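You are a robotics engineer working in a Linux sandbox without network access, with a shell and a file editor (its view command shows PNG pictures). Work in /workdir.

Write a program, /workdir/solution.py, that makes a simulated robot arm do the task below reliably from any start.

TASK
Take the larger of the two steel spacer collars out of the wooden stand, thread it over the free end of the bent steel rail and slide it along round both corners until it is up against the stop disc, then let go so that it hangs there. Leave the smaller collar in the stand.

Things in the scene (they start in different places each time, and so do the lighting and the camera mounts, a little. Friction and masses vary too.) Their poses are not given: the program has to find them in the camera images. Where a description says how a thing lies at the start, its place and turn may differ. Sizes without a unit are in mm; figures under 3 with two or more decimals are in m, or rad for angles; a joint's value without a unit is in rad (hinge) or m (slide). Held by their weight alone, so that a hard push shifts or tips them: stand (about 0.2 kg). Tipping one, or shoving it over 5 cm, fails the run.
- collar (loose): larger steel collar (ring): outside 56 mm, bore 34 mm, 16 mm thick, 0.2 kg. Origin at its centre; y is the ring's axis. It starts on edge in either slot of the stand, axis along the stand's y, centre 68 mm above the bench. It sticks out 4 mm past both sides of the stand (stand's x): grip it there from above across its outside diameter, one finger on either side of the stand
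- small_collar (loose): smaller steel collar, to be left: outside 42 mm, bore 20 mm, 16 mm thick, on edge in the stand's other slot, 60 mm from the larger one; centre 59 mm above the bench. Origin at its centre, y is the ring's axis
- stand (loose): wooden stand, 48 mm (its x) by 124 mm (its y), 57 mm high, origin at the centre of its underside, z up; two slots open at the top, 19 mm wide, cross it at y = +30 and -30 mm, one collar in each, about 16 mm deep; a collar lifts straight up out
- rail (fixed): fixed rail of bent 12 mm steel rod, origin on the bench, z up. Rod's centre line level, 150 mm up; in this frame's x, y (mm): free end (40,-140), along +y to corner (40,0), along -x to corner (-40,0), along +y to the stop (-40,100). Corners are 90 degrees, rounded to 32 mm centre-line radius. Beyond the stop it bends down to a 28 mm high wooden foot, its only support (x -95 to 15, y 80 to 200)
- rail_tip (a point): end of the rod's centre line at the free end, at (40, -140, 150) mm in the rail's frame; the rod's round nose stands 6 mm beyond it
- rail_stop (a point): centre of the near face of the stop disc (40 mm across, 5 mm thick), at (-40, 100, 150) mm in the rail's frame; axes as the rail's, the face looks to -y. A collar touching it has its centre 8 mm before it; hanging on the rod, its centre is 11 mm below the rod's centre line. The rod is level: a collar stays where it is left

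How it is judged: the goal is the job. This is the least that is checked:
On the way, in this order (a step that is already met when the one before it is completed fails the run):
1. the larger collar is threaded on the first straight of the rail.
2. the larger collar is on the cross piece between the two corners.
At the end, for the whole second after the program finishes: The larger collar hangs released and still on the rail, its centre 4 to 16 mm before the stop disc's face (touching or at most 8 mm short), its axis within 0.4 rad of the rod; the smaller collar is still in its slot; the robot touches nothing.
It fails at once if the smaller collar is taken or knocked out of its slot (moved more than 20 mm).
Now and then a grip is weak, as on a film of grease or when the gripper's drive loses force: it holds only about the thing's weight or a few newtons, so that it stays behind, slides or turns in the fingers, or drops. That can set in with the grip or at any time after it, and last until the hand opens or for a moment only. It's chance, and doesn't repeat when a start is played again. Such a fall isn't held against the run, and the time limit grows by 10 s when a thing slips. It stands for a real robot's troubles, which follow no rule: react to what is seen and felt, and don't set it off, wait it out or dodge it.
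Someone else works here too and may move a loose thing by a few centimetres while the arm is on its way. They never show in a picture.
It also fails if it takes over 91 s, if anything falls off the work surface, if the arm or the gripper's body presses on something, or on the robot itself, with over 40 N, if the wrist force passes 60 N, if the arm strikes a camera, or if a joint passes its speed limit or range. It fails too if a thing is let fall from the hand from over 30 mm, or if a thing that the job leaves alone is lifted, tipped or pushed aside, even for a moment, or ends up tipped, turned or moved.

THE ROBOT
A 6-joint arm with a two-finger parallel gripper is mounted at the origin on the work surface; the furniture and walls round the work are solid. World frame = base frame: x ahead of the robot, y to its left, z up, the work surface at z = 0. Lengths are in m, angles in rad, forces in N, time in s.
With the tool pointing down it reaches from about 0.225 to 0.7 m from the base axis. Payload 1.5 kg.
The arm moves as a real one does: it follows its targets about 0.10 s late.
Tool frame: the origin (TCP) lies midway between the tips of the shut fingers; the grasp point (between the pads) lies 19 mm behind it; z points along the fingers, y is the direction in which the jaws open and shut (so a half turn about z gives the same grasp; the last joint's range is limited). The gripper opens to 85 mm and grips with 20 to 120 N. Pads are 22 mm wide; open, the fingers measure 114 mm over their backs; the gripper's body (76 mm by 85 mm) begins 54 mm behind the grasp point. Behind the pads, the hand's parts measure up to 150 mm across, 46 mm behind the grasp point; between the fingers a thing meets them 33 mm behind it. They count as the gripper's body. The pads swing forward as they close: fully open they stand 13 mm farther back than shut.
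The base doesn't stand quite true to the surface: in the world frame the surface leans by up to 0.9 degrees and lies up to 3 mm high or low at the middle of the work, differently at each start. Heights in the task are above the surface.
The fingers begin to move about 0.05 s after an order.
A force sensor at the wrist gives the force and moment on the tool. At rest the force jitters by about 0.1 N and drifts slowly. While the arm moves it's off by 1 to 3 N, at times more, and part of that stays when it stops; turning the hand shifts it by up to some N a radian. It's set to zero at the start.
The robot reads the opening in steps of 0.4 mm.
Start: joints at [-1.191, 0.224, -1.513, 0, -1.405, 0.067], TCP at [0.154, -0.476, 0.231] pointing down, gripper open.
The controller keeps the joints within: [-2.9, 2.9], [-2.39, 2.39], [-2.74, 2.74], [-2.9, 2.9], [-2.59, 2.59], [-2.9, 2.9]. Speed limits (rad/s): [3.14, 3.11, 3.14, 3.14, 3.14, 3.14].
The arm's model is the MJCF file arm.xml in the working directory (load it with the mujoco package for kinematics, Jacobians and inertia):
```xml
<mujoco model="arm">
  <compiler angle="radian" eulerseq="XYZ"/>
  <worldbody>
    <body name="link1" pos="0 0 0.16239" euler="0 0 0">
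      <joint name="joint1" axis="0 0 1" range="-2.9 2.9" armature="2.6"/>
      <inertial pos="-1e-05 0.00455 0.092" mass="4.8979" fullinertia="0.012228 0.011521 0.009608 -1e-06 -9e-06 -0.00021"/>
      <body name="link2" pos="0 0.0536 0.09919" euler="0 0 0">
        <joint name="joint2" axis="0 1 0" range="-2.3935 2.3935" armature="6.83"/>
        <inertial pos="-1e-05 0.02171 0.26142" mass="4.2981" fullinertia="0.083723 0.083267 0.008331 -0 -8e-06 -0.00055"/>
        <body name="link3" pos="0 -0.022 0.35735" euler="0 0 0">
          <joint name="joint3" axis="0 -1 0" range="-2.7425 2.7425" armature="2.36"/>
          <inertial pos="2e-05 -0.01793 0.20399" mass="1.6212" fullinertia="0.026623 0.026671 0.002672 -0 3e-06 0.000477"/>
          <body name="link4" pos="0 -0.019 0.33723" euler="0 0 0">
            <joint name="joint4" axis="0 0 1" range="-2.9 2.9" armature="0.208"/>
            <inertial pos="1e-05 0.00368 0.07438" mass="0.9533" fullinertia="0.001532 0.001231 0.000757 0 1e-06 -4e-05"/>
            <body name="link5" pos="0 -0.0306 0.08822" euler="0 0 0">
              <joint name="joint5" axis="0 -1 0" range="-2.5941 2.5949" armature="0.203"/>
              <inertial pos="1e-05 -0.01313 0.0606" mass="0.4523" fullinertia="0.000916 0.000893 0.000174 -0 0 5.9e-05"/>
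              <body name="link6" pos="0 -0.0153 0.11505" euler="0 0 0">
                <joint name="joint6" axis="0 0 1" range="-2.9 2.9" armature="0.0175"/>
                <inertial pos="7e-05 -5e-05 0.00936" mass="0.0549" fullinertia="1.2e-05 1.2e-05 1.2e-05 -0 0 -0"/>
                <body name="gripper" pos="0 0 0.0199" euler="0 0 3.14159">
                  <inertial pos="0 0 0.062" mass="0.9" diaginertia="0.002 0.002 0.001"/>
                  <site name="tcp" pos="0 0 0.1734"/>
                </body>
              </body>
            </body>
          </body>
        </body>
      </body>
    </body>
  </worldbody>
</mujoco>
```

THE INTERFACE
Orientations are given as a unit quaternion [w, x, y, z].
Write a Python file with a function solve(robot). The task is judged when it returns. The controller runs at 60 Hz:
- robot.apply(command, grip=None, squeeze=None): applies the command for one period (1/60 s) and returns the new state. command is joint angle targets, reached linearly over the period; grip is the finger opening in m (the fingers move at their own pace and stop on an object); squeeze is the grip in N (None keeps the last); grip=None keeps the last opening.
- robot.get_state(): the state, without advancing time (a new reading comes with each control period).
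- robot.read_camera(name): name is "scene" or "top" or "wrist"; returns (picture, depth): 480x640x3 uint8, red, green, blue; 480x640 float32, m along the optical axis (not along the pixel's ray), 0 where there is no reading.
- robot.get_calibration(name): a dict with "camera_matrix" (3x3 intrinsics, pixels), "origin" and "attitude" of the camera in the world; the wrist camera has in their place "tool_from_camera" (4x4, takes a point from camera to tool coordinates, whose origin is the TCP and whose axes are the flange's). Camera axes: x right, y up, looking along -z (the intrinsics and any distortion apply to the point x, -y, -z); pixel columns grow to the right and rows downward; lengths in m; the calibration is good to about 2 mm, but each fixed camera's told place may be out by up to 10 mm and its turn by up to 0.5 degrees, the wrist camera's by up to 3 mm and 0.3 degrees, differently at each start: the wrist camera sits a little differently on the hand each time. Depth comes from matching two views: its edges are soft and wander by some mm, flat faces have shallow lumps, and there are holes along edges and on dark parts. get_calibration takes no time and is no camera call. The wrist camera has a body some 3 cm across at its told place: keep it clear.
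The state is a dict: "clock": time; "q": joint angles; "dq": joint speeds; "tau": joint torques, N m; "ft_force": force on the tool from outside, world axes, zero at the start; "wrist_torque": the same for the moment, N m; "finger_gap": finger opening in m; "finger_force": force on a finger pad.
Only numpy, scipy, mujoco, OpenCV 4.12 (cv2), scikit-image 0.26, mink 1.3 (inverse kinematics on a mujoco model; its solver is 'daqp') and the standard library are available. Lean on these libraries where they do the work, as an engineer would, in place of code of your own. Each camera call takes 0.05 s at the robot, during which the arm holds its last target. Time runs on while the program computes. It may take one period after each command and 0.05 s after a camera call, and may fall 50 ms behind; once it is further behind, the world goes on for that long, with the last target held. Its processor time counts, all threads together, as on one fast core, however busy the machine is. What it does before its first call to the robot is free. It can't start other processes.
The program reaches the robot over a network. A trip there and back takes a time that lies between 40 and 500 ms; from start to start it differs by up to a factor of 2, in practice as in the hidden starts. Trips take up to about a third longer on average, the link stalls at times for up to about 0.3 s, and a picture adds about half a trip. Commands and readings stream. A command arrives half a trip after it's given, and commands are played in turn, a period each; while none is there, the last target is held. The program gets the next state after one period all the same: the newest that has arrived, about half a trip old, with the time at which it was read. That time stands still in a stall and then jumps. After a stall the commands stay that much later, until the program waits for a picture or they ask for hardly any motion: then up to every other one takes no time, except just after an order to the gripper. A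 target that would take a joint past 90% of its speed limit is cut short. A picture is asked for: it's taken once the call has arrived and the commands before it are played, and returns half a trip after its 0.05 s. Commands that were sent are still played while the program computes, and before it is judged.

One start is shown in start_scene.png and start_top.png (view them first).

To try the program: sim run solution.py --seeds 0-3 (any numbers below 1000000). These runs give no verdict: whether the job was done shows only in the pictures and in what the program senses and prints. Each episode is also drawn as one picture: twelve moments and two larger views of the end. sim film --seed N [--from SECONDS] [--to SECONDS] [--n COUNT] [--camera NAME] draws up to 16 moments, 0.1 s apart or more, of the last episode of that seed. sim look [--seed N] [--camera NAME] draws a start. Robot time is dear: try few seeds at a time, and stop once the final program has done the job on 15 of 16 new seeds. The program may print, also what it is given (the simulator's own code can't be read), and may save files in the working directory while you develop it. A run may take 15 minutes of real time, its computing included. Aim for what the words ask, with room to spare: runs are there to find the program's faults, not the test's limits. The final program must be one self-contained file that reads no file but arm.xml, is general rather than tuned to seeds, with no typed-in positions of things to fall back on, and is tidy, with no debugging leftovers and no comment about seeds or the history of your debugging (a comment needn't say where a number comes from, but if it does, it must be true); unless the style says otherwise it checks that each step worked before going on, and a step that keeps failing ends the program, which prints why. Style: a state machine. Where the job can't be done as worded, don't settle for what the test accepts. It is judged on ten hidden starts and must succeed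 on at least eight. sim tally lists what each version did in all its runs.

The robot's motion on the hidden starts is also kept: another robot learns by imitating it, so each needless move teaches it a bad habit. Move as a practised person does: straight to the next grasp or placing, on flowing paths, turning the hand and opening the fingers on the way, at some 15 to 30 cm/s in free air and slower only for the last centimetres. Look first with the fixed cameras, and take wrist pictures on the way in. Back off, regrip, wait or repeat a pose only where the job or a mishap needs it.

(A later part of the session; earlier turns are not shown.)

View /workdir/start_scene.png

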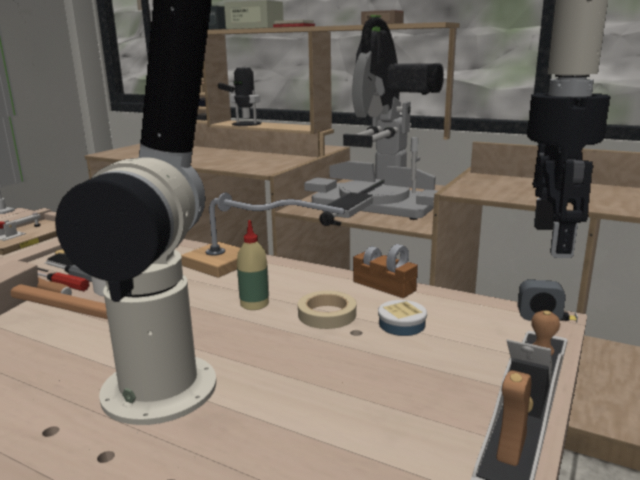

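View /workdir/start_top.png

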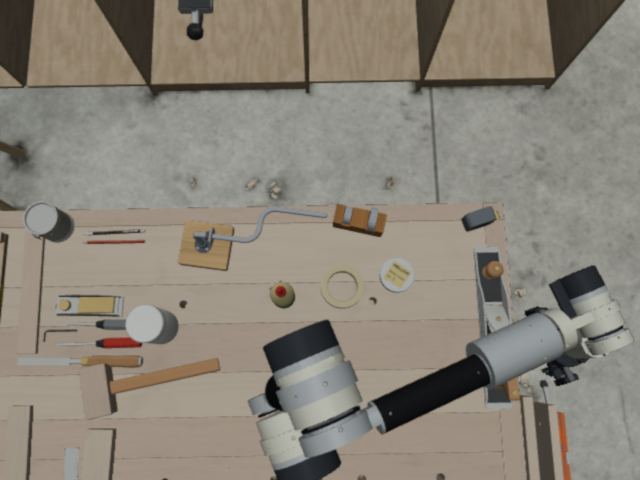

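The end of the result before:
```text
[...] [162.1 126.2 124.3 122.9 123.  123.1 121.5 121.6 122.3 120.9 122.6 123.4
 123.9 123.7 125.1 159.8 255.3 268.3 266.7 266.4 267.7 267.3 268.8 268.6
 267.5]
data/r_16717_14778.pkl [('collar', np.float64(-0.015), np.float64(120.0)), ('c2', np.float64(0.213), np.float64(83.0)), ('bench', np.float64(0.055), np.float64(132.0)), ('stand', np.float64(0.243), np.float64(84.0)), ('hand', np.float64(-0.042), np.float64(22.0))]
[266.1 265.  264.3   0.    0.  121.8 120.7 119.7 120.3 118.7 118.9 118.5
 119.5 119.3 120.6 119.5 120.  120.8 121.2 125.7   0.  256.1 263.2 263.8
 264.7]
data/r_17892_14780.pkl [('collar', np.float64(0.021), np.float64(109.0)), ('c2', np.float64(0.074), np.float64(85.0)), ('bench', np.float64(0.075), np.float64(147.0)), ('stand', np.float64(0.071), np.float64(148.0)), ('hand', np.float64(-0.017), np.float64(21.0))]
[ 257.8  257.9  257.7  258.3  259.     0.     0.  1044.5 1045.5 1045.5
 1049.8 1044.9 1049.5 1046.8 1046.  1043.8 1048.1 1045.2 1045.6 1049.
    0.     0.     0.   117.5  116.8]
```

```bash
cd /workdir; cat > solution.py <<'E'
"""Take the larger collar from the stand, thread it on the bent rail and slide it to the stop.

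The top camera gives the rough layout. The wrist camera, which travels ahead of the collar, measures
the collar before the grasp, and collar and rail together before the tip and before the stop.
The job is the state machine in class Job. Lengths are in m, angles in rad, forces in N.
"""
from dataclasses import dataclass

import cv2
import mink
import mujoco
import numpy as np
from scipy import fft
from scipy.optimize import least_squares
from scipy.spatial.transform import Rotation

cv2.setNumThreads(1)

# The things.
COLLAR_R, BORE_R, HALF_THICK, COLLAR_Z = 0.028, 0.017, 0.008, 0.068
STAND_HALF, SLOT_Y = np.array([0.024, 0.062]), 0.030
ROD_R, ROD_Z, BEND_R = 0.006, 0.150, 0.032
RAIL_X, TIP_Y, STOP_Y, DISC_R, DISC_THICK = 0.040, -0.140, 0.100, 0.020, 0.005
FOOT_MID, FOOT_HALF = np.array([-0.040, 0.140]), np.array([0.055, 0.060])
HANG = BORE_R - ROD_R

# The hand. Its frame has the tool's axes and its origin at the grip point.
GRIP_DEPTH = 0.017                      # grip point behind the TCP
OPEN, SHUT, SQUEEZE = 0.085, 0.040, 35.0
HELD_GAPS = (0.049, 0.060)              # openings that mean the collar is held across its diameter
WRIST_LIMIT = 2.86

# Motion.
DT = 1 / 60
FAST, NEAR, SLIDE, FINE, TURN_RATE = 0.28, 0.12, 0.10, 0.04, 1.7
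HOVER = 0.062                           # grip point above the collar for the last picture
TIP_STANDOFF, STOP_STANDOFF = 0.050, 0.035
SAFE_Z = 0.215                          # a carried collar clears the rail and the clutter here
BUMP = 10.0

# Height map of the area in front of the robot.
CELL, MAP_LOW, MAP_HIGH = 0.004, np.array([0.12, -0.56]), np.array([0.72, 0.56])
MAP_SHAPE = (192, 320)

UP = np.array([0.0, 0.0, 1.0])


class Failure(Exception):
    """The job cannot go on."""


# ---------------------------------------------------------------- geometry

def rot_z(angle):
    c, s = np.cos(angle), np.sin(angle)
    return np.array([[c, -s, 0], [s, c, 0], [0, 0, 1]])


def hand_axes(yaw, pitch):
    """Hand pointing down, its camera side toward yaw; pitch swings the fingers toward that side."""
    c, s = np.cos(pitch), np.sin(pitch)
    return rot_z(yaw) @ np.array([[c, 0, s], [0, -1, 0], [s, 0, -c]])


def unit(vectors):
    return vectors / (np.linalg.norm(vectors, axis=-1, keepdims=True) + 1e-12)


def perpendiculars(axis):
    first = unit(np.cross(axis, np.eye(3)[np.abs(axis).argmin()]))
    return np.array([first, np.cross(axis, first)])


def circle(count, span=2 * np.pi):
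    angles = np.arange(count) * span / count
    return np.column_stack([np.cos(angles), np.sin(angles)])


def thin(points, count):
    return points[::max(1, len(points) // count)]


def box_distance(*excess):
    """Signed distance to a box, from how far the points lie beyond it along each axis."""
    excess = np.array(excess)
    return np.linalg.norm(np.maximum(excess, 0), axis=0) + np.minimum(excess.max(axis=0), 0)


@dataclass
class Frame:
    origin: np.ndarray
    axes: np.ndarray

    def to_world(self, points):
        return np.asarray(points) @ self.axes.T + self.origin

    def to_local(self, points):
        return (np.asarray(points) - self.origin) @ self.axes

    def shifted(self, x=0.0, y=0.0, z=0.0, yaw=0.0):
        return Frame(self.to_world([x, y, z]), self.axes @ rot_z(yaw))

    @property
    def yaw(self):
        return np.arctan2(self.axes[1, 0], self.axes[0, 0])


@dataclass
class Ring:
    """A pose of the larger collar."""
    centre: np.ndarray
    axis: np.ndarray

    def distance(self, points):
        offset = points - self.centre
        along = offset @ self.axis
        return ring_distance(along, np.sum(offset ** 2, axis=1))

    def in_world(self, frame):
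        return Ring(frame.to_world(self.centre), frame.axes @ self.axis)

    def in_hand(self, hand):
        axis = self.axis @ hand.axes
        return Ring(hand.to_local(self.centre), axis * np.copysign(1, axis[0]))

    @property
    def tilt(self):
        """For a ring in the hand: the hand's pitch that brings its axis level."""
        return np.arctan2(self.axis[2], self.axis[0])

    def surface(self):
        """Points spread over the ring's surface, and their normals."""
        out = circle(36) @ perpendiculars(self.axis)
        axial = np.broadcast_to(self.axis, out.shape)
        bands = [(COLLAR_R, a, out) for a in (-0.005, 0, 0.005)]
        bands += [(BORE_R, a, -out) for a in (-0.004, 0.004)]
        bands += [(r, side * HALF_THICK, side * axial) for r in (0.020, 0.025) for side in (-1, 1)]
        return (np.vstack([self.centre + r * out + a * axial for r, a, _ in bands]),
                np.vstack([normal for *_, normal in bands]))


def ring_distance(along, squared):
    """Signed distance to the collar, from the axial offset and the squared distance to its centre."""
    radial = np.sqrt(np.maximum(squared - along ** 2, 0))
    return box_distance(np.abs(radial - (COLLAR_R + BORE_R) / 2) - (COLLAR_R - BORE_R) / 2,
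                        np.abs(along) - HALF_THICK)


def rail_line():
    """The rod's centre line, a point to the mm: length from the tip, point, and turn from +y."""
    along = np.linspace(0, 1, 200)[:, None]
    arc, inner = along * np.pi / 2, RAIL_X - BEND_R
    line = np.vstack([[RAIL_X, TIP_Y] + along * [0, -BEND_R - TIP_Y],
                      [inner, -BEND_R] + BEND_R * np.hstack([np.cos(arc), np.sin(arc)]),
                      [-inner, BEND_R] - BEND_R * np.hstack([np.sin(arc), np.cos(arc)]),
                      [-RAIL_X, BEND_R] + along * [0, STOP_Y - BEND_R]])
    run = np.r_[0, np.cumsum(np.linalg.norm(np.diff(line, axis=0), axis=1))]
    s = np.linspace(0, run[-1], int(run[-1] / 0.001) + 1)
    xy = np.column_stack([np.interp(s, run, column) for column in line.T])
    step = np.gradient(xy, axis=0)
    return s, np.column_stack([xy, np.full(len(s), ROD_Z)]), np.arctan2(-step[:, 0], step[:, 1])


RAIL_S, RAIL_POINTS, RAIL_TURN = rail_line()


def rod_distance(points):
    """Signed distance to the rod, in the rail's frame. The halves of the S are half a turn apart."""
    inner = RAIL_X - BEND_R

    def half(x, y, end):
        straight = np.hypot(x - RAIL_X, y - np.clip(y, end, -BEND_R))
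        cross = np.hypot(x - np.clip(x, 0, inner), y)
        bend = np.abs(np.hypot(x - inner, y + BEND_R) - BEND_R)
        return np.minimum.reduce([straight, cross, np.where((x > inner) & (y > -BEND_R), bend, 1)])

    x, y, z = points.T
    return np.hypot(np.minimum(half(x, y, TIP_Y), half(-x, -y, -STOP_Y)), z - ROD_Z) - ROD_R


def rail_distance(points):
    """Signed distance to the rod and the stop disc, in the rail's frame."""
    x, y, z = points.T
    disc = box_distance(np.hypot(x + RAIL_X, z - ROD_Z) - DISC_R,
                        np.abs(y - STOP_Y - DISC_THICK / 2) - DISC_THICK / 2)
    return np.minimum(rod_distance(points), disc)


def hand_clearance(points):
    """Distance from points in the hand's frame to the open hand, wrist and camera."""
    x, y, z = points.T
    side = np.abs(y)
    return np.minimum.reduce([
        box_distance(np.abs(x) - 0.012, np.abs(side - 0.050) - 0.008, z - 0.012),
        box_distance(np.abs(x) - 0.020, side - 0.075, np.abs(z + 0.060) - 0.028),
        box_distance(np.abs(x) - 0.040, side - 0.045, z + 0.055),
        box_distance(np.abs(x - 0.070) - 0.022, np.abs(y + 0.020) - 0.020, z + 0.105)])


# ---------------------------------------------------------------- pictures

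class View:
    """One picture as points in the world. Pixels on depth edges and in holes are left out."""

    def __init__(self, picture, depth, matrix, camera, stride=1):
        self.depth, self.matrix, self.camera = depth, matrix, camera
        d = depth[::stride, ::stride]
        v, u = np.mgrid[0:depth.shape[0]:stride, 0:depth.shape[1]:stride].astype(np.float32)
        local = np.dstack([(u - matrix[0, 2]) / matrix[0, 0] * d,
                           (matrix[1, 2] - v) / matrix[1, 1] * d, -d])
        keep = (d > 0) & (d < camera.origin[2] * 2)
        if stride > 1:
            window = np.ones((3, 3), np.uint8)
            spread = cv2.dilate(d, window) - cv2.erode(np.where(d > 0, d, np.float32(9)), window)
            keep &= spread < 0.07 * d
        self.grid, self.keep = local, keep
        self.points = camera.to_world(local[keep])
        self.colours = picture[::stride, ::stride][keep].astype(np.float32)

    def normals(self, chosen):
        """Rough surface normals, facing the camera, at the chosen points."""
        rows, columns = (index[chosen] for index in np.nonzero(self.keep))
        grid = np.pad(self.grid, ((2, 2), (2, 2), (0, 0)), "edge")
        down = grid[rows + 4, columns + 2] - grid[rows, columns + 2]
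        right = grid[rows + 2, columns + 4] - grid[rows + 2, columns]
        return unit(np.cross(down, right)) @ self.camera.axes.T

    def steel(self, bench):
        """Which points stand above the bench and are neither wood-coloured nor black."""
        height = bench.to_local(self.points)[:, 2]
        light = self.colours.sum(axis=1) + 1
        warmth = (self.colours[:, 0] - self.colours[:, 2]) / light
        wood = np.abs(height) < 0.006
        if not wood.any():
            wood = height < 0.05
        return ((height > 0.008) & (warmth < np.median(warmth[wood]) + 0.02)
                & (light > 0.3 * np.median(light[wood])))

    def agreement(self, ring):
        """The share of the ring's facing surface that is seen, less twice the share seen through."""
        points, normals = ring.surface()
        facing = np.sum(normals * unit(self.camera.origin - points), axis=1) > 0.25
        x, y, z = self.camera.to_local(points[facing]).T
        u = np.rint(self.matrix[0, 2] - self.matrix[0, 0] * x / z).astype(int)
        v = np.rint(self.matrix[1, 2] + self.matrix[1, 1] * y / z).astype(int)
        shown = (u >= 0) & (u < self.depth.shape[1]) & (v >= 0) & (v < self.depth.shape[0])
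        beyond = self.depth[v[shown], u[shown]] + z[shown]
        return (np.sum(np.abs(beyond) < 0.004) - 2 * np.sum(beyond > 0.006)) / max(1, facing.sum())


def fit_bench(points):
    """A frame on the work surface, with z along its normal."""
    near = thin(points[np.abs(points[:, 2]) < 0.035], 2500)
    if len(near) < 200:
        raise Failure("the work surface is not in the picture")
    basis = np.column_stack([near[:, :2], np.ones(len(near))])
    plane = np.array([0, 0, np.median(near[:, 2])])
    for band in (0.012, 0.008, 0.005, 0.004):
        flat = np.abs(basis @ plane - near[:, 2]) < band
        plane = np.linalg.lstsq(basis[flat], near[flat, 2], rcond=None)[0]
    lean = Rotation.align_vectors([[-plane[0], -plane[1], 1]], [UP])[0]
    return Frame(plane[2] * UP, lean.as_matrix())


class Template:
    """A shape to be found in a height map: layers of (height range, weight at local x, y)."""

    def __init__(self, layers, yaws):
        self.ranges, self.yaws = [heights for heights, _ in layers], yaws
        offsets = np.meshgrid(*(fft.fftfreq(n, 1 / n) * CELL for n in MAP_SHAPE), indexing="ij")
        xy = np.column_stack([offset.ravel() for offset in offsets])
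        self.spectra = np.array([
            [fft.rfft2(weight(xy @ rot_z(yaw)[:2, :2]).reshape(MAP_SHAPE).astype(np.float32)).conj()
             for _, weight in layers] for yaw in yaws])

    def match(self, points):
        """The best score, about 1 to a fully matched layer, and the frame that has it."""
        height = np.zeros(MAP_SHAPE, np.float32)
        cells = np.rint((points[:, :2] - MAP_LOW) / CELL).astype(int).clip(0, np.subtract(MAP_SHAPE, 1))
        np.maximum.at(height, tuple(cells.T), points[:, 2].astype(np.float32))
        masks = np.array([(height > low) & (height < high) for low, high in self.ranges], np.float32)
        scores = fft.irfft2((self.spectra * fft.rfft2(masks)).sum(axis=1), MAP_SHAPE)
        turn, *cell = np.unravel_index(scores.argmax(), scores.shape)
        return scores.max(), Frame(np.r_[MAP_LOW + np.array(cell) * CELL, 0], rot_z(self.yaws[turn]))


def outline(half):
    def weight(xy):
        excess = (np.abs(xy) - half).max(axis=1)
        inner, rim = excess < 0, (excess > 0.003) & (excess < 0.020)
        return inner / inner.sum() - rim / rim.sum()
    return weight


def rod_over_foot(xy):
    rod = rail_distance(np.column_stack([xy + FOOT_MID, np.full(len(xy), ROD_Z)])) < 0.003
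    return rod / rod.sum()


STAND = Template([((0.043, 0.110), outline(STAND_HALF))], np.radians(np.arange(0, 180, 5)))
FOOT = Template([((0.015, 0.045), outline(FOOT_HALF)), ((0.110, 0.185), rod_over_foot)],
                np.radians(np.arange(-80, 81, 4)))


def fit_frame(frame, points, distance, noise, gates, leeway):
    """Shift and turn a frame to bring the points onto a shape; leeway is its own uncertainty."""
    start, step = frame, np.zeros(4)
    for gate in gates:
        near = thin(points[np.abs(distance(frame.to_local(points))) < gate], 400)
        if len(near) < 20:
            break
        weight = np.sqrt(min(1, 30 / len(near)))    # neighbouring depth pixels share their errors

        def errors(x):
            miss = distance(start.shifted(*x).to_local(near)) / noise
            return np.r_[weight * miss / (1 + miss ** 2) ** 0.25, x / leeway]

        step = least_squares(errors, step, x_scale=[1, 1, 1, 15], max_nfev=10, ftol=1e-3).x
        frame = start.shifted(*step)
    return frame


def spot_collar_in_stand(points):
    """From points in the bench's frame: the taller of the two collars in the stand, or None."""
    score, stand = STAND.match(points)
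    x, y, z = stand.to_local(points).T
    slots = [z[(np.abs(x) < 0.014) & (np.abs(y - slot) < 0.012) & (z < 0.110)] for slot in (-SLOT_Y, SLOT_Y)]
    if score < 0.55 or not all(len(heights) for heights in slots):
        return None
    side = np.copysign(1, np.percentile(slots[1], 80) - np.percentile(slots[0], 80))
    return Ring(stand.to_world([0, side * SLOT_Y, COLLAR_Z]), stand.axes[:, 1])


def spot_rail(points):
    """From points in the bench's frame: the rail's frame, or None."""
    score, foot = FOOT.match(points)
    if score < 0.6:
        return None
    level = points[np.abs(points[:, 2] - ROD_Z) < 0.028] * [1, 1, 0] + ROD_Z * UP
    return fit_frame(foot.shifted(*-FOOT_MID), level, lambda p: rod_distance(p) + ROD_R,
                     0.004, (0.020, 0.012), np.array([0.02, 0.02, 1e-4, 0.2]))


def fit_tip(rail, points):
    """Correct a roughly known rail from a close view of its first straight; None if not seen."""
    local = rail.to_local(points)
    rod = local[(np.abs(local[:, 0] - RAIL_X) < 0.040) & (np.abs(local[:, 2] - ROD_Z) < 0.025)
                & (local[:, 1] > TIP_Y - 0.045) & (local[:, 1] < -BEND_R)]
    if len(rod) < 100:
        return None
    middle = np.median(rod, axis=0)
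    rod = rod[np.hypot(*(rod - middle)[:, [0, 2]].T) < 0.011]
    if len(rod) < 100:
        return None
    guess = rail.shifted(middle[0] - RAIL_X, np.percentile(rod[:, 1], 0.5) + 0.8 * ROD_R - TIP_Y,
                         middle[2] - 0.8 * ROD_R - ROD_Z)
    return fit_rail(guess, rail.to_world(rod), np.array([0.005, 0.002, 0.005, 0.015]))


def fit_rail(rail, points, leeway):
    """Fit a well known rail to a close view of some part of it; None if it is not there."""
    points = points[rail.to_local(points)[:, 1] < STOP_Y + DISC_THICK + 0.002]
    rail = fit_frame(rail, points, rail_distance, 0.001, (0.007, 0.003), leeway)
    return rail if np.sum(np.abs(rail_distance(rail.to_local(points))) < 0.0015) > 100 else None


def fit_ring(ring, points):
    for gate in (0.006, 0.003):
        near = thin(points[np.abs(ring.distance(points)) < gate], 250)
        if len(near) < 20:
            break
        start, across = ring, perpendiculars(ring.axis)

        def moved(x):
            return Ring(start.centre + x[:3], unit(start.axis + x[3:] @ across))

        ring = moved(least_squares(lambda x: moved(x).distance(near), np.zeros(5), loss="soft_l1",
                                   f_scale=0.001, x_scale=[1, 1, 1, 40, 40], max_nfev=8, ftol=1e-2).x)
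    return ring


def find_ring(view, chosen, hint=None):
    """The larger collar, in any pose, among the chosen points of a view; None if it is not there.

    A hint is tried first. Otherwise seed points are each taken to lie on the rim or on a face, the
    poses that this allows are ranked by the points they explain, and the best few are fitted.
    """
    points = view.points[chosen]
    if len(points) < 60:
        return None
    if hint is not None:
        ring = fit_ring(hint, points)
        if view.agreement(ring) > 0.6:
            return ring

    def one_to_a_cell(size):
        return np.unique(np.floor(points / size) @ [1, 1e3, 1e6], return_index=True)[1]

    sample, seeds = points[one_to_a_cell(0.004)], thin(one_to_a_cell(0.009), 90)
    ranked = []
    for point, normal in zip(points[seeds], view.normals(np.flatnonzero(chosen)[seeds])):
        across = perpendiculars(normal)
        axes = np.vstack([circle(10, np.pi) @ across, np.tile(normal, (14, 1))])
        centres = np.vstack([np.tile(-COLLAR_R * normal, (10, 1)),
                             (COLLAR_R + BORE_R) / 2 * circle(14) @ across - HALF_THICK * normal])
        near = sample[np.linalg.norm(sample - point, axis=1) < 0.062] - point
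        offset = thin(near, 250)[None] - centres[:, None]
        miss = np.abs(ring_distance(np.sum(offset * axes[:, None], axis=2), np.sum(offset ** 2, axis=2)))
        votes = len(near) * np.mean((miss < 0.003) - 0.7 * ((miss > 0.004) & (miss < 0.012)), axis=1)
        best = votes.argmax()
        ranked.append((votes[best], Ring(point + centres[best], axes[best])))
    ranked.sort(key=lambda entry: -entry[0])
    rings = [fit_ring(ring, points) for _, ring in ranked[:6]]
    ring = max(rings, key=view.agreement, default=None)
    return ring if ring is not None and view.agreement(ring) > 0.4 else None


# ---------------------------------------------------------------- the arm

class Arm:
    """Smooth, guarded motion. A pose is the grip point, then the hand's yaw and pitch."""

    def __init__(self, robot):
        self.model = mujoco.MjModel.from_xml_path("arm.xml")
        self.solver, self.measured = mink.Configuration(self.model), mink.Configuration(self.model)
        self.task = mink.FrameTask("tcp", "site", position_cost=1.0, orientation_cost=0.3)
        self.robot = robot
        self.state = robot.get_state()
        self.joints = np.array(self.state["q"])
        hand = self.hand()
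        self.pose = np.r_[hand.origin, hand.yaw, 0.0]
        self.delay = 0.5        # time from a command to the reading of its effect

    @property
    def force(self):
        return np.array(self.state["ft_force"])

    @property
    def holding(self):
        return HELD_GAPS[0] < self.state["finger_gap"] < HELD_GAPS[1]

    def hand(self):
        self.measured.update(np.array(self.state["q"]))
        site = self.measured.data.site("tcp")
        axes = site.xmat.reshape(3, 3).copy()
        return Frame(site.xpos - GRIP_DEPTH * axes[:, 2], axes)

    def inverse(self, pose, joints):
        """Joint angles for a pose, near the given ones and regardless of their limits."""
        axes = hand_axes(*pose[3:])
        self.task.set_target(mink.SE3.from_rotation_and_translation(
            mink.SO3.from_matrix(axes), pose[:3] + GRIP_DEPTH * axes[:, 2]))
        self.solver.update(joints)
        for _ in range(2):
            step = mink.solve_ik(self.solver, [self.task], 1.0, "daqp", 1e-7, limits=[])
            self.solver.integrate_inplace(step, 1.0)
        return self.solver.q

    def can_reach(self, *poses, margin=0.0):
        """Whether the poses can be passed in turn within the joint ranges, the wrist well bent."""
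        joints, last = self.joints, self.pose
        for pose in poses:
            for between in np.linspace(last, pose, 2 + int(np.linalg.norm(pose - last) / 0.25))[1:]:
                joints = self.inverse(between, joints)
                if abs(joints[4]) < 0.35:
                    return False
            if np.any(np.abs(joints) > self.model.jnt_range[:, 1] - margin):
                return False
            last = pose
        return True

    def step(self, pose, grip=None):
        self.pose, self.joints = np.array(pose), self.inverse(pose, self.joints)
        self.hold(DT, grip)

    def hold(self, seconds, grip=None, until=lambda: False):
        # The last joint only spins the collar about its centre, so it may stop short at its limit.
        command = np.r_[self.joints[:5], np.clip(self.joints[5], -WRIST_LIMIT, WRIST_LIMIT)]
        for _ in range(round(seconds / DT)):
            self.state = self.robot.apply(command, grip=grip, squeeze=None if grip is None else SQUEEZE)
            grip = None
            if until():
                return True
        return False

    def move(self, legs, blend=0.4, grip=None, carrying=False, limit=BUMP):
        """Follow legs of (pose, speed) with blended corners. Returns None, "lost" or "bump".

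        On losing the collar the arm brakes; on a bump it returns to where the force arose.
        """
        poses = np.array([self.pose] + [pose for pose, _ in legs])
        steps = np.diff(poses, axis=0)
        spans = np.maximum(np.linalg.norm(steps[:, :3], axis=1) / [speed for _, speed in legs],
                           np.abs(steps[:, 3:]).max(axis=1) / TURN_RATE)
        times = np.r_[0, np.cumsum(spans + 1e-6)]
        window = np.hanning(round(blend / DT) + 2)[1:-1]
        ticks = np.arange(2 - len(window), times[-1] / DT + len(window)) * DT
        path = np.column_stack([np.convolve(np.interp(ticks, times, column), window / window.sum(), "valid")
                                for column in poses.T])
        rest = self.force
        for index, pose in enumerate(path):
            self.step(pose, grip if index == 0 else None)
            if np.linalg.norm(self.force - rest) > limit:
                felt = np.linalg.norm(path[:index + 1, :3] - self.hand().origin, axis=1).argmin()
                back = max(0, felt - 3)
                self.play(path, np.linspace(index, back, max(4, (index - back) // 2 + 1)))
                self.hold(self.delay)
                return "bump"
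            if carrying and not self.holding:
                self.play(path, index + np.cumsum(np.linspace(0.9, 0, 12)))
                return "lost"
        return None

    def play(self, path, indices):
        for pose in np.column_stack([np.interp(indices, np.arange(len(path)), c) for c in path.T]):
            self.step(pose)

    def touch(self, direction, reach):
        """Creep along a direction until something pushes back, and rest against it."""
        start, rest = self.pose, self.force
        stride = np.r_[direction, 0, 0] * 0.001 / self.delay * DT
        for count in range(1, int(reach / np.linalg.norm(stride))):
            self.step(start + count * stride)
            if not self.holding:
                return False
            if (rest - self.force) @ direction > 3.5:
                self.move([(self.pose - np.r_[direction, 0, 0] * 0.001, FINE)], blend=0.1, limit=np.inf)
                return True
        return False

    def look_from_top(self):
        picture, depth = self.read("top")
        calibration = self.robot.get_calibration("top")
        axes = Rotation.from_quat(calibration["attitude"], scalar_first=True).as_matrix()
        return View(picture, depth, calibration["camera_matrix"], Frame(calibration["origin"], axes))

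    def look_from_wrist(self):
        self.hold(0.12)
        picture, depth = self.read("wrist")
        calibration, hand = self.robot.get_calibration("wrist"), self.hand()
        mount = np.asarray(calibration["tool_from_camera"])
        camera = Frame(hand.to_world(mount[:3, 3] + GRIP_DEPTH * UP), hand.axes @ mount[:3, :3])
        return View(picture, depth, calibration["camera_matrix"], camera, stride=2)

    def read(self, name):
        before = self.state["clock"]
        images = self.robot.read_camera(name)
        self.state = self.robot.get_state()
        self.delay = float(np.clip(self.state["clock"] - before, 0.3, 0.7))
        return images


# ---------------------------------------------------------------- the job

class Job:
    """Each state is a method that checks its own result and returns the next state.

    survey > approach > locate > grasp > carry > align > slide > align > seat > release > verify.
    A lost collar leads through recover (and search) back to locate; one that lies flat is first
    set on edge by stand_up.
    """

    VISITS = {"approach": 10, "locate": 10, "align": 12, "slide": 8, "grasp": 7}    # others: 5

    def __init__(self, robot):
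        self.arm = Arm(robot)
        self.bench = self.rail = None
        self.rail_measured = False      # by the wrist camera
        self.collar = None              # in the world, as last known
        self.grip = None                # the held collar in the hand's frame
        self.plan = None                # the chosen grasp pose
        self.clutter = []               # point clouds of what the hand must keep clear of

    def run(self):
        state, visits = self.survey, {}
        while state is not None:
            name = state.__name__
            visits[name] = visits.get(name, 0) + 1
            if visits[name] > self.VISITS.get(name, 5):
                raise Failure(f"the step '{name}' keeps failing")
            print(f"{self.arm.state['clock']:5.1f} s  {name}")
            state = state()

    # ------------------------------------------------------------ states

    def survey(self):
        """Find the bench, the stand and the rail with the top camera."""
        points = self.arm.look_from_top().points
        points = points[np.all((points[:, :2] > MAP_LOW) & (points[:, :2] < MAP_HIGH), axis=1)]
        self.bench = fit_bench(points)
        points = self.bench.to_local(points)
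        collar, rail = spot_collar_in_stand(points), spot_rail(points)
        if collar is None or rail is None:
            print("the top picture does not show the", "stand" if collar is None else "rail")
            return self.survey
        self.collar = collar.in_world(self.bench)
        self.rail = Frame(self.bench.to_world(rail.origin), self.bench.axes @ rail.axes)
        return self.approach

    def approach(self):
        """Bring the open hand above the collar."""
        self.plan = self.choose_grasp(margin=0.12)
        hover, here = self.hover_over(self.plan), self.arm.pose
        legs, away = [], np.linalg.norm(here[:2] - hover[:2])
        if away > 0.08:
            high = SAFE_Z - 0.025
            if here[2] < high:
                legs.append((np.r_[here[:2], high, here[3:]], FAST))
            over = hover[:2] + (here[:2] - hover[:2]) * 0.035 / away
            legs.append((np.r_[over, max(high, hover[2]), hover[3:]], FAST))
        if self.arm.move(legs + [(hover, 0.18)], blend=0.55, grip=OPEN, limit=2 * BUMP):
            raise Failure("the hand met something on its way to the collar")
        return self.locate

    def locate(self):
        """Measure the collar from close by; it may have been moved."""
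        ring = self.see_loose_collar(reach=0.13)
        if ring is None:
            return self.search
        self.collar, self.plan = ring, None
        self.plan = self.choose_grasp()
        change = self.hover_over(self.plan) - self.arm.pose
        if np.linalg.norm(change[:3]) > 0.08 or np.abs(change[3:]).max() > 0.6:
            return self.approach
        return self.grasp

    def grasp(self):
        """Go down round the collar and close across its diameter."""
        arm, plan = self.arm, self.plan
        inward = np.r_[hand_axes(*plan[3:])[:, 2], 0, 0]
        above = plan - inward * max(0.045, (plan - arm.pose) @ inward - 0.012)
        if arm.move([(above, NEAR), (plan - 0.012 * inward, NEAR), (plan, 0.06)], blend=0.3):
            print("the fingers met something on the way down")
            return self.recover
        arm.hold(1.2 + arm.delay, grip=SHUT, until=lambda: arm.state["finger_gap"] < HELD_GAPS[0]
                 or (arm.holding and arm.state["finger_force"] > 0.7 * SQUEEZE))
        if not arm.holding or arm.state["finger_force"] < 0.3 * SQUEEZE:
            print("the grip is not firm")
            return self.recover
        self.grip = self.collar.in_hand(Frame(plan[:3], hand_axes(*plan[3:])))
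        if self.threaded():
            return self.slide if self.short_of_stop() > STOP_STANDOFF + 0.02 else self.align
        return self.stand_up if abs(self.grip.tilt) > 0.35 else self.carry

    def carry(self):
        """Lift the collar clear and bring it before the rail's tip."""
        arm = self.arm
        goal = self.holding_pose([RAIL_X, TIP_Y - TIP_STANDOFF, ROD_Z], 0.0)
        lifted = arm.pose - np.r_[hand_axes(*arm.pose[3:])[:, 2], 0, 0] * 0.060
        legs = [(lifted, 0.16)]
        beside_rail = self.rail.to_local(lifted[:3])[1] > TIP_Y - 0.030
        if beside_rail:
            legs += [(np.r_[lifted[:2], SAFE_Z, lifted[3:]], FAST), (np.r_[goal[:2], SAFE_Z, goal[3:]], FAST)]
        elif lifted[2] < 0.120:
            legs.append((np.r_[lifted[:2], 0.135, lifted[3:]], FAST))
        outcome = arm.move(legs + [(goal, FAST)], carrying=True, limit=1.5 * BUMP)
        if outcome == "bump":
            raise Failure("the collar met something on its way to the rail")
        return self.recover if outcome else self.align

    def align(self):
        """Measure the held collar and the rail in one picture."""
        view = self.arm.look_from_wrist()
        if not self.arm.holding:
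            return self.recover
        if not self.see_held_collar(view):
            print("the collar is not seen in the fingers")
            return self.recover if self.threaded() else self.align
        free = view.points[self.apart_from_hand(view) & (self.collar.distance(view.points) > 0.005)]
        if self.rail_measured:
            rail = fit_rail(self.rail, free, np.array([0.004, 0.004, 0.004, 0.01]))
        else:
            rail = fit_tip(self.rail, free)
        if rail is None:
            print("the rod is not seen ahead of the collar")
            return self.align
        self.rail, self.rail_measured = rail, True
        if self.short_of_stop() < STOP_STANDOFF + 0.02:
            if not self.threaded():
                raise Failure("the collar is not on the rod")
            return self.seat
        return self.slide

    def slide(self):
        """Pass the bore along the rod's centre line, over the tip and round both corners."""
        here = self.rail.to_local(self.collar.centre)
        legs, done = [], self.along_rail()
        if not self.threaded():
            lined_up = min(here[1] + 0.020, TIP_Y - 0.024)
            legs = [(self.holding_pose([RAIL_X, lined_up, ROD_Z], 0.0), SLIDE),
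                    (self.holding_pose([RAIL_X, TIP_Y, ROD_Z], 0.0), 0.06)]
            done = 0.0
        ahead = (RAIL_S > done + 0.004) & (RAIL_S < RAIL_S[-1] - STOP_STANDOFF)
        legs += [(self.holding_pose(point, turn), SLIDE)
                 for point, turn in zip(RAIL_POINTS[ahead], RAIL_TURN[ahead])]
        outcome = self.arm.move(legs, blend=0.3, carrying=True)
        if outcome == "bump":
            print("the collar rubs on the rod")
        return self.recover if outcome == "lost" else self.align

    def seat(self):
        """Lower the collar to just above the rod and bring it up against the stop disc."""
        arm = self.arm
        goal = self.holding_pose([-RAIL_X, STOP_Y - HALF_THICK - 0.0015, ROD_Z - HANG + 0.002], 0.0)
        outcome = arm.move([(goal, FINE)], blend=0.3, carrying=True)
        if outcome is None and not arm.touch(self.rail.axes[:, 1], 0.006):
            print("the stop was not felt")
        return self.release

    def release(self):
        """Let go and lift the hand off."""
        self.collar = self.grip.in_world(self.arm.hand())
        self.let_go()
        return self.verify

    def verify(self):
        """Check that the collar hangs at the stop."""
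        ring = self.see_loose_collar(reach=0.13)
        if ring is None:
            return self.search
        self.collar = ring
        gap = self.short_of_stop() - HALF_THICK
        askew = np.arccos(min(1, abs(ring.axis @ self.rail.axes[:, 1])))
        if self.threaded() and gap < 0.004 and askew < 0.25:
            print(f"done: the collar hangs {max(gap, 0) * 1000:.1f} mm from the stop, {askew:.2f} rad askew")
            return None
        self.plan = self.choose_grasp()
        return self.grasp

    def recover(self):
        """The collar is not firmly held: open, lift the hand off and look for it where it was left."""
        if self.grip is not None:
            last = self.grip.in_world(self.arm.hand())
            never_left = np.linalg.norm((last.centre - self.collar.centre)[:2]) < 0.015
            if not never_left or self.threaded():
                self.collar = last
            if not never_left and not self.threaded():
                self.grip = None
                return self.search
        self.let_go()
        return self.locate

    def search(self):
        """Look for the collar from higher up, first over where it was last known and then around."""
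        arm = self.arm
        yaw = self.rail.yaw + np.pi / 2
        for shift in ([0, -0.02], [-0.10, -0.14], [-0.10, 0.14]):
            spot = self.collar.centre[:2] + shift
            spot = unit(spot) * np.clip(np.linalg.norm(spot), 0.30, 0.55)
            legs = [(np.r_[arm.pose[:2], max(arm.pose[2], SAFE_Z - 0.025), arm.pose[3:]], FAST),
                    (np.r_[spot, SAFE_Z + 0.02, yaw, 0.0], FAST)]
            if arm.move(legs, grip=OPEN, limit=2 * BUMP):
                raise Failure("the hand met something while looking for the collar")
            ring = self.see_loose_collar(reach=0.45)
            if ring is not None:
                self.collar = ring
                return self.approach
        raise Failure("the collar is nowhere to be seen")

    def stand_up(self):
        """Set a collar that was picked up lying flat on its edge, to grip it again from above."""
        arm = self.arm
        lifted = self.hover_over(arm.pose)
        if arm.move([(lifted, NEAR)], carrying=True):
            return self.recover
        if not self.see_held_collar(arm.look_from_wrist()):
            return self.recover
        place = self.choose_place()
        legs = [(np.r_[lifted[:2], SAFE_Z, lifted[3:]], FAST), (np.r_[place[:2], SAFE_Z, place[3:]], FAST),
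                (place + [0, 0, 0.030, 0, 0], 0.2), (place + [0, 0, 0.004, 0, 0], FINE)]
        outcome = arm.move(legs, carrying=True, limit=1.5 * BUMP)
        if outcome == "lost":
            return self.recover
        if outcome is None:
            arm.hold(arm.delay)
            if not arm.touch(-UP, 0.012) and arm.holding:
                raise Failure("the bench was not felt under the collar")
        self.collar = self.grip.in_world(arm.hand())
        self.let_go()
        return self.approach

    # ------------------------------------------------------------ seeing

    def apart_from_hand(self, view):
        """Which points of a wrist view are not on the fingers or the gripper's body."""
        x, y, z = self.arm.hand().to_local(view.points).T
        fingers = (np.abs(y) > self.arm.state["finger_gap"] / 2 - 0.001) & (np.abs(y) < 0.085) & (z < 0.020)
        return ~((np.abs(x) < 0.026) & fingers) & (z > -0.034)

    def off_rail(self, view):
        if not self.rail_measured:
            return np.ones(len(view.points), bool)
        local = self.rail.to_local(view.points)
        near = np.abs(local[:, 2] - ROD_Z) < 0.025
        near[near] = (rail_distance(local[near]) < 0.0025) | (local[near, 1] > STOP_Y + 0.001)
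        return ~near

    def see_loose_collar(self, reach):
        """Take a wrist picture and find the collar within reach of where it was last known."""
        view = self.arm.look_from_wrist()
        self.bench = self.level_bench(view)
        apart = self.apart_from_hand(view)
        near = np.linalg.norm((view.points - self.collar.centre)[:, :2], axis=1) < reach
        steel = view.steel(self.bench) & apart & near & (view.points[:, 2] < ROD_Z + 0.04)
        if self.rail_measured and self.threaded():
            self.rail = fit_rail(self.rail, view.points[steel], np.array([0.002] * 3 + [0.005])) or self.rail
        ring = find_ring(view, steel & self.off_rail(view))
        clutter = thin(view.points[apart & (self.bench.to_local(view.points)[:, 2] > 0.009)], 2500)
        self.clutter = self.clutter[-3:] + [clutter if ring is None else clutter[ring.distance(clutter) > 0.008]]
        return ring

    def level_bench(self, view):
        """The bench at the height that a wrist view shows, keeping its lean."""
        heights = self.bench.to_local(view.points)[:, 2]
        heights = heights[np.abs(heights) < 0.02]
        return self.bench.shifted(z=np.median(heights)) if len(heights) > 500 else self.bench

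    def see_held_collar(self, view):
        hand = self.arm.hand()
        near = np.linalg.norm(view.points - hand.origin, axis=1) < 0.055
        chosen = near & self.apart_from_hand(view) & self.off_rail(view)
        ring = find_ring(view, chosen, hint=self.grip.in_world(hand))
        if ring is not None:
            self.collar, self.grip = ring, ring.in_hand(hand)
        return ring is not None

    def along_rail(self):
        """How far from the tip the point of the rod nearest to the collar lies."""
        return RAIL_S[np.linalg.norm(RAIL_POINTS - self.rail.to_local(self.collar.centre), axis=1).argmin()]

    def short_of_stop(self):
        return RAIL_S[-1] - self.along_rail()

    def threaded(self):
        centre = self.rail.to_local(self.collar.centre[None])
        return self.rail_measured and self.along_rail() > 0 and rod_distance(centre)[0] + ROD_R < BORE_R + 0.002

    # ------------------------------------------------------------ planning

    def holding_pose(self, point, turn):
        """The hand's pose that puts the held collar at a point of the rail's frame, facing along it."""
        yaw, pitch = self.rail.yaw + np.pi / 2 + turn, np.clip(self.grip.tilt, -0.35, 0.35)
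        return np.r_[self.rail.to_world(point) - hand_axes(yaw, pitch) @ self.grip.centre, yaw, pitch]

    def hover_over(self, grasp):
        """A pose back along the fingers from a grasp; near the rail the fingertips stay above it."""
        inward = hand_axes(*grasp[3:])[:, 2]
        distance = HOVER
        if abs(grasp[4]) > 0.1:
            distance = 0.13
        elif np.linalg.norm((self.rail.to_world(RAIL_POINTS) - grasp[:3])[:, :2], axis=1).min() < 0.095:
            distance = max(HOVER, ROD_Z + 0.030 - grasp[2])
        return grasp - distance * np.r_[inward, 0, 0]

    def clearance(self, *poses):
        """The least room that the open hand has at these poses, counted up to 12 mm."""
        points = np.vstack(self.clutter + [self.rail.to_world(np.repeat(RAIL_POINTS[::4], 3, axis=0))])
        points = points[self.collar.distance(points) > 0.010]
        rooms = [np.partition(hand_clearance(Frame(pose[:3], hand_axes(*pose[3:])).to_local(points)), 4)[4]
                 for pose in poses]
        return min(0.012, *rooms)

    def choose_grasp(self, margin=0.0):
        """The reachable grasp across the collar's diameter that has room and needs least turning."""
        centre, axis = self.collar.centre, self.collar.axis
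        if self.threaded():
            ahead = self.rail.yaw + np.pi / 2 + np.interp(self.along_rail(), RAIL_S, RAIL_TURN)
            yaw = ahead + (np.arctan2(axis[1], axis[0]) - ahead + np.pi / 2) % np.pi - np.pi / 2
            return np.r_[centre, yaw, 0.0]
        options = []
        if abs(axis[2]) > 0.95:
            lowest = (self.bench.to_world(self.bench.to_local(centre) * [1, 1, 0]))[2] + 0.021
            options = [np.r_[centre[:2], max(lowest, centre[2] + 0.010), yaw, np.pi / 4]
                       for yaw in np.radians(np.arange(-150, 151, 15))]
        else:
            for half_turns in range(-2, 3):
                yaw = np.arctan2(axis[1], axis[0]) + half_turns * np.pi
                rise = np.arcsin(axis[2]) * (-1) ** half_turns
                pitches = [0.0] if abs(rise) < 0.15 else [np.clip(rise, -0.3, 0.3), np.clip(rise, -0.7, 0.7)]
                options += [np.r_[centre, yaw, pitch] for pitch in pitches]
        ahead = self.rail.yaw + np.pi / 2
        options.sort(key=lambda pose: abs(pose[3] - self.arm.pose[3]) + 2 * abs(pose[3] - ahead))
        return self.roomiest([(self.hover_over(pose), pose) for pose in options], margin, "grasp the collar")

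    def choose_place(self):
        """A pose that stands the held collar on a free patch of bench near the hand."""
        pitch, here = self.grip.tilt, self.arm.pose
        clutter = np.vstack(self.clutter + [self.rail.to_world(RAIL_POINTS[::4])])
        options = []
        for shift in np.vstack([radius * circle(10) for radius in (0.03, 0.08, 0.13)]):
            spot = self.bench.to_world([*here[:2] + shift, COLLAR_R])
            if self.seen_bare(spot) and np.linalg.norm((clutter - spot)[:, :2], axis=1).min() > 0.04:
                for yaw in here[3] + np.array([0, -0.5, 0.5, -1.0, 1.0]):
                    pose = np.r_[spot - hand_axes(yaw, pitch) @ self.grip.centre, yaw, pitch]
                    options.append((np.r_[pose[:2], SAFE_Z, pose[3:]], pose))
        return self.roomiest(options, 0.1, "stand the collar up")

    def roomiest(self, options, margin, purpose):
        """The first of the (way in, pose) options that has full room, or else the one with most."""
        best, most = None, 0.001
        for way_in, pose in options:
            room = self.clearance(*np.linspace(way_in, pose, 4))
            if room > most and self.arm.can_reach(way_in, pose, margin=margin):
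                best, most = pose, room
                if room >= 0.012:
                    break
        if best is None:
            raise Failure(f"there is no room to {purpose}")
        return best

    def let_go(self):
        """Open the hand and draw it back to where the camera has a clear view of the collar."""
        arm = self.arm
        self.grip = None
        arm.hold(0.35, grip=OPEN)
        inward = np.r_[hand_axes(*arm.pose[3:])[:, 2], 0, 0]
        beyond = (np.r_[self.collar.centre, 0, 0] - arm.pose) @ inward
        arm.move([(arm.pose - inward * max(0.0, HOVER - beyond), 0.16)], limit=2 * BUMP)


def solve(robot):
    try:
        Job(robot).run()
    except Failure as reason:
        print("stopped:", reason)
E
cat > off.py <<'E'
import time;t=time.time()
from solution import *
print('import',time.time()-t)
import pickle,glob,sys
np.set_printoptions(precision=2,suppress=True,linewidth=200)
class Fake:
    def __init__(s,p): s.p=p
    def get_state(s): return s.p['state']
    def apply(s,*a,**k): return s.p['state']
    def read_camera(s,n): return s.p['rgb'],s.p['depth']
    def get_calibration(s,n): return s.p['cal']
def T(f,*a,**k):
    t=time.process_time();r=f(*a,**k);print('   [%s %.0f ms]'%(f.__name__,(time.process_time()-t)*1e3));return r
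if __name__=='__main__':
  for f in sorted(glob.glob(sys.argv[1])):
    log,pics=pickle.load(open(f,'rb'));print(f)
    r=Fake(pics[0]);j=Job(r);T(j.survey);c0=j.collar;print(T(j.choose_grasp,.12))
    r.p=pics[1];ring=T(j.see_loose_collar,.13);v=j.arm.look_from_wrist()
    print(ring.centre*1e3,np.degrees(np.arctan2(*ring.axis[1::-1])),ring.axis[2],v.agreement(ring),'h',j.bench.to_local(ring.centre)[2])
    j.collar=ring;p=T(j.choose_grasp);print(p);j.grip=Ring(np.zeros(3),np.array([1.,0,0]))
    for k in (2,3):
        r.p=pics[k];o=j.rail;n=T(j.align);v=j.arm.look_from_wrist()
        print(n.__name__,'grip',j.grip.centre*1e3,j.grip.axis,v.agreement(j.collar),'rail d',o.to_local(j.rail.to_world(RAIL_POINTS[[0,-1]]))*1e3-RAIL_POINTS[[0,-1]]*1e3,np.degrees(j.rail.yaw-o.yaw),j.rail.origin*1e3)
E
OMP_NUM_THREADS=1 python off.py 'data/r_*'
```

```text
import 1.9246516227722168
data/r_14766_14780.pkl
   [survey 155 ms]
   [choose_grasp 6 ms]
[ 0.4  -0.29  0.07  1.31  0.  ]
   [see_loose_collar 132 ms]
[ 387.13 -296.16   62.22] -108.13136759516605 -0.007336560109224327 0.6095890410958904 h 0.06732806844038092
Traceback (most recent call last):
  File "/workdir/off.py", line 20, in <module>
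    j.collar=ring;p=T(j.choose_grasp);print(p);j.grip=Ring(np.zeros(3),np.array([1.,0,0]))
                    ~^^^^^^^^^^^^^^^^
  File "/workdir/off.py", line 13, in T
    t=time.process_time();r=f(*a,**k);print('   [%s %.0f ms]'%(f.__name__,(time.process_time()-t)*1e3));return r
                            ~^^^^^^^^
  File "/workdir/solution.py", line 883, in choose_grasp
    return self.roomiest([(self.hover_over(pose), pose) for pose in options], margin, "grasp the collar")
           ~~~~~~~~~~~~~^^^^^^^^^^^^^^^^^^^^^^^^^^^^^^^^^^^^^^^^^^^^^^^^^^^^^^^^^^^^^^^^^^^^^^^^^^^^^^^^^
  File "/workdir/solution.py", line 908, in roomiest
    raise Failure(f"there is no room to {purpose}")
solution.Failure: there is no room to grasp the collar
```

```bash
cd /workdir; wc -l solution.py; cat > v6.py <<'E'
from off import *
out=[]
for f in sorted(glob.glob('data/r_*'))[:2]:
  log,pics=pickle.load(open(f,'rb'));row=[]
  for k in (1,2):
    r=Fake(pics[k]);j=Job(r);v=j.arm.look_from_wrist();L=j.arm.hand().to_local(v.points);a=j.apart_from_hand(v)
    for i0,i1 in((1,2),(0,2)):
        im=np.zeros((480,480,3),'u1')
        for g in range(-100,101,10): im[:,240+int(g*2.3)]=40 if g else 90;im[240+int(g*2.3)]=40 if g else 90
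        m=(np.abs(L)<.1).all(1)
        im[(240+L[m,i1]*2300).astype(int),(240+L[m,i0]*2300).astype(int)]=np.where(a[m,None],[0,255,0],[0,0,255]);row.append(im)
  out.append(np.hstack(row))
cv2.imwrite('pics/a.png',np.vstack(out))
E
python v6.py
```

View /workdir/pics/a.png

```text
925 solution.py
import 1.5494019985198975
```

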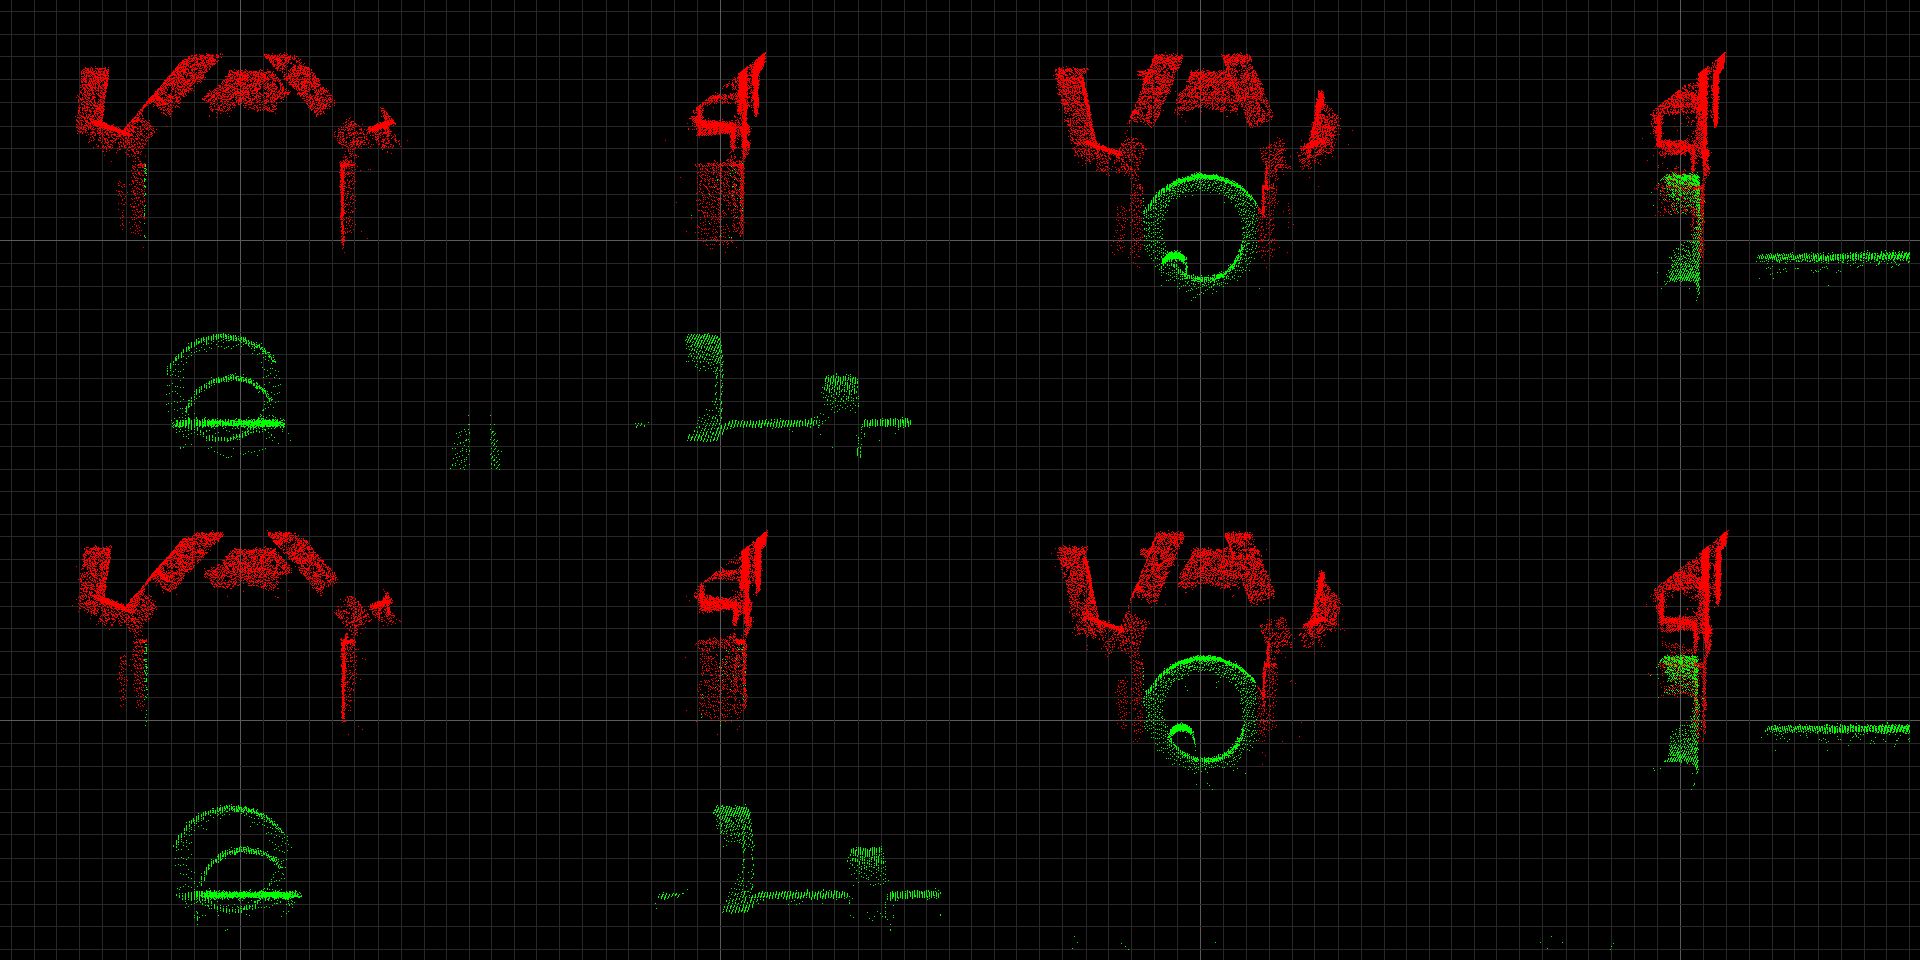

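```bash
cd /workdir; python - <<'E'
s=open('solution.py').read()
def R(a,b):
    global s
    assert s.count(a)==1,a
    s=s.replace(a,b)
R("GRIP_DEPTH = 0.017 ","GRIP_DEPTH = 0.020 ")
R("np.abs(side - 0.050) - 0.008, z - 0.012)","np.abs(side - 0.050) - 0.008, z - 0.008)")
R("np.abs(z + 0.060) - 0.028","np.abs(z + 0.058) - 0.028")
R("side - 0.045, z + 0.055","side - 0.045, z + 0.053")
R("z + 0.105)])","z + 0.102)])")
R("""        fingers = (np.abs(y) > self.arm.state["finger_gap"] / 2 - 0.001) & (np.abs(y) < 0.085) & (z < 0.020)
        return ~((np.abs(x) < 0.026) & fingers) & (z > -0.034)
""","""        inner = max(0.025, self.arm.state["finger_gap"] / 2 - 0.007)
        fingers = (np.abs(x) < 0.026) & (np.abs(y) > inner) & (np.abs(y) < 0.085) & (z < 0.020)
        body = (np.abs(x) < 0.045) & (np.abs(y) < 0.085) & (z < -0.034)
        return ~(fingers | body)
""")
R("self.clutter = self.clutter[-3:] + [clutter if ring is None else clutter[ring.distance(clutter) > 0.008]]","self.clutter.append(clutter if ring is None else clutter[ring.distance(clutter) > 0.008])")
R("""@ rail.axes)
        return self.approach""","""@ rail.axes)
        self.bare = thin(points[np.abs(points[:, 2]) < 0.008, :2], 12000)
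        tall = points[(points[:, 2] > 0.115) & (points[:, 2] < 0.190)]
        self.clutter = [self.bench.to_world(thin(tall[rail_distance(rail.to_local(tall)) > 0.030], 500))]
        return self.approach""")
R("""must keep clear of
""","""must keep clear of
        self.bare = None                # x, y of points where the top camera saw bare bench
""")
R("""    def roomiest(""","""    def seen_bare(self, spot):
        near = self.bare[np.linalg.norm(self.bare - spot[:2], axis=1) < 0.06]
        return all(np.any(np.linalg.norm(near - probe, axis=1) < 0.010) for probe in spot[:2] + 0.04 * circle(8))

    def roomiest(""")
open('solution.py','w').write(s)
E
OMP_NUM_THREADS=1 python off.py 'data/r_*'
```

```text
import 1.6540577411651611
data/r_14766_14780.pkl
   [survey 137 ms]
   [choose_grasp 5 ms]
[ 0.4  -0.29  0.07  1.31  0.  ]
   [see_loose_collar 96 ms]
[ 387.13 -296.16   62.22] -108.13136759516605 -0.007336560109224327 0.6095890410958904 h 0.06732806844038092
   [choose_grasp 4 ms]
[ 0.39 -0.3   0.06  1.25  0.  ]
   [align 36 ms]
slide grip [-0.12  1.51  3.28] [1. 0. 0.] 0.7448275862068966 rail d [[-10.37  -7.26  -7.75]
 [ -8.47  -6.64  -7.75]] -0.4515938326713643 [419.08  66.51  -1.04]
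   [align 56 ms]
seat grip [-0.17  1.56  3.41] [ 1.    0.01 -0.01] 0.6344827586206897 rail d [[-0.69  1.17 -0.02]
 [ 0.09  1.42 -0.02]] -0.1861626022460247 [419.19  67.83  -1.04]
data/r_16717_14778.pkl
   [survey 125 ms]
   [choose_grasp 3 ms]
[ 0.46 -0.19  0.07 -0.79  0.  ]
   [see_loose_collar 102 ms]
[ 452.37 -185.28   68.85] -50.13692486047398 -0.01125572549374778 0.6923076923076923 h 0.06656782799601295
   [choose_grasp 3 ms]
[ 0.45 -0.19  0.07 -0.88  0.  ]
   [align 25 ms]
slide grip [-0.79  2.17  3.98] [ 1.    0.   -0.01] 0.7762237762237763 rail d [[-6.82 -2.92 -4.12]
 [-6.48 -2.81 -4.12]] -0.08085501078766655 [461.9  106.6    3.31]
   [align 30 ms]
seat grip [-0.74  2.06  4.08] [ 1.    0.01 -0.01] 0.6503496503496503 rail d [[-0.87  0.61  0.67]
 [-1.2   0.5   0.67]] 0.07950766310414976 [461.06 107.44   4.  ]
data/r_17892_14780.pkl
   [survey 106 ms]
   [choose_grasp 4 ms]
[ 0.44 -0.22  0.06  1.92  0.  ]
   [see_loose_collar 117 ms]
[ 449.64 -236.14   66.89] -68.6492932480745 -0.006979763890139495 0.6363636363636364 h 0.06662665134303625
   [choose_grasp 4 ms]
[ 0.45 -0.24  0.07  1.94  0.  ]
   [align 25 ms]
slide grip [-0.26 -0.9   5.51] [ 1.   -0.    0.03] 0.6971830985915493 rail d [[  3.49 -14.03   2.11]
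 [  3.07 -14.16   2.11]] 0.09983952513232092 [477.84 113.27  -2.41]
   [align 33 ms]
seat grip [-0.34 -0.79  5.52] [ 1.   -0.    0.03] 0.6056338028169014 rail d [[-2.59 -0.4   1.22]
 [-3.05 -0.55  1.22]] 0.1101177213867035 [475.04 112.6   -1.15]
```

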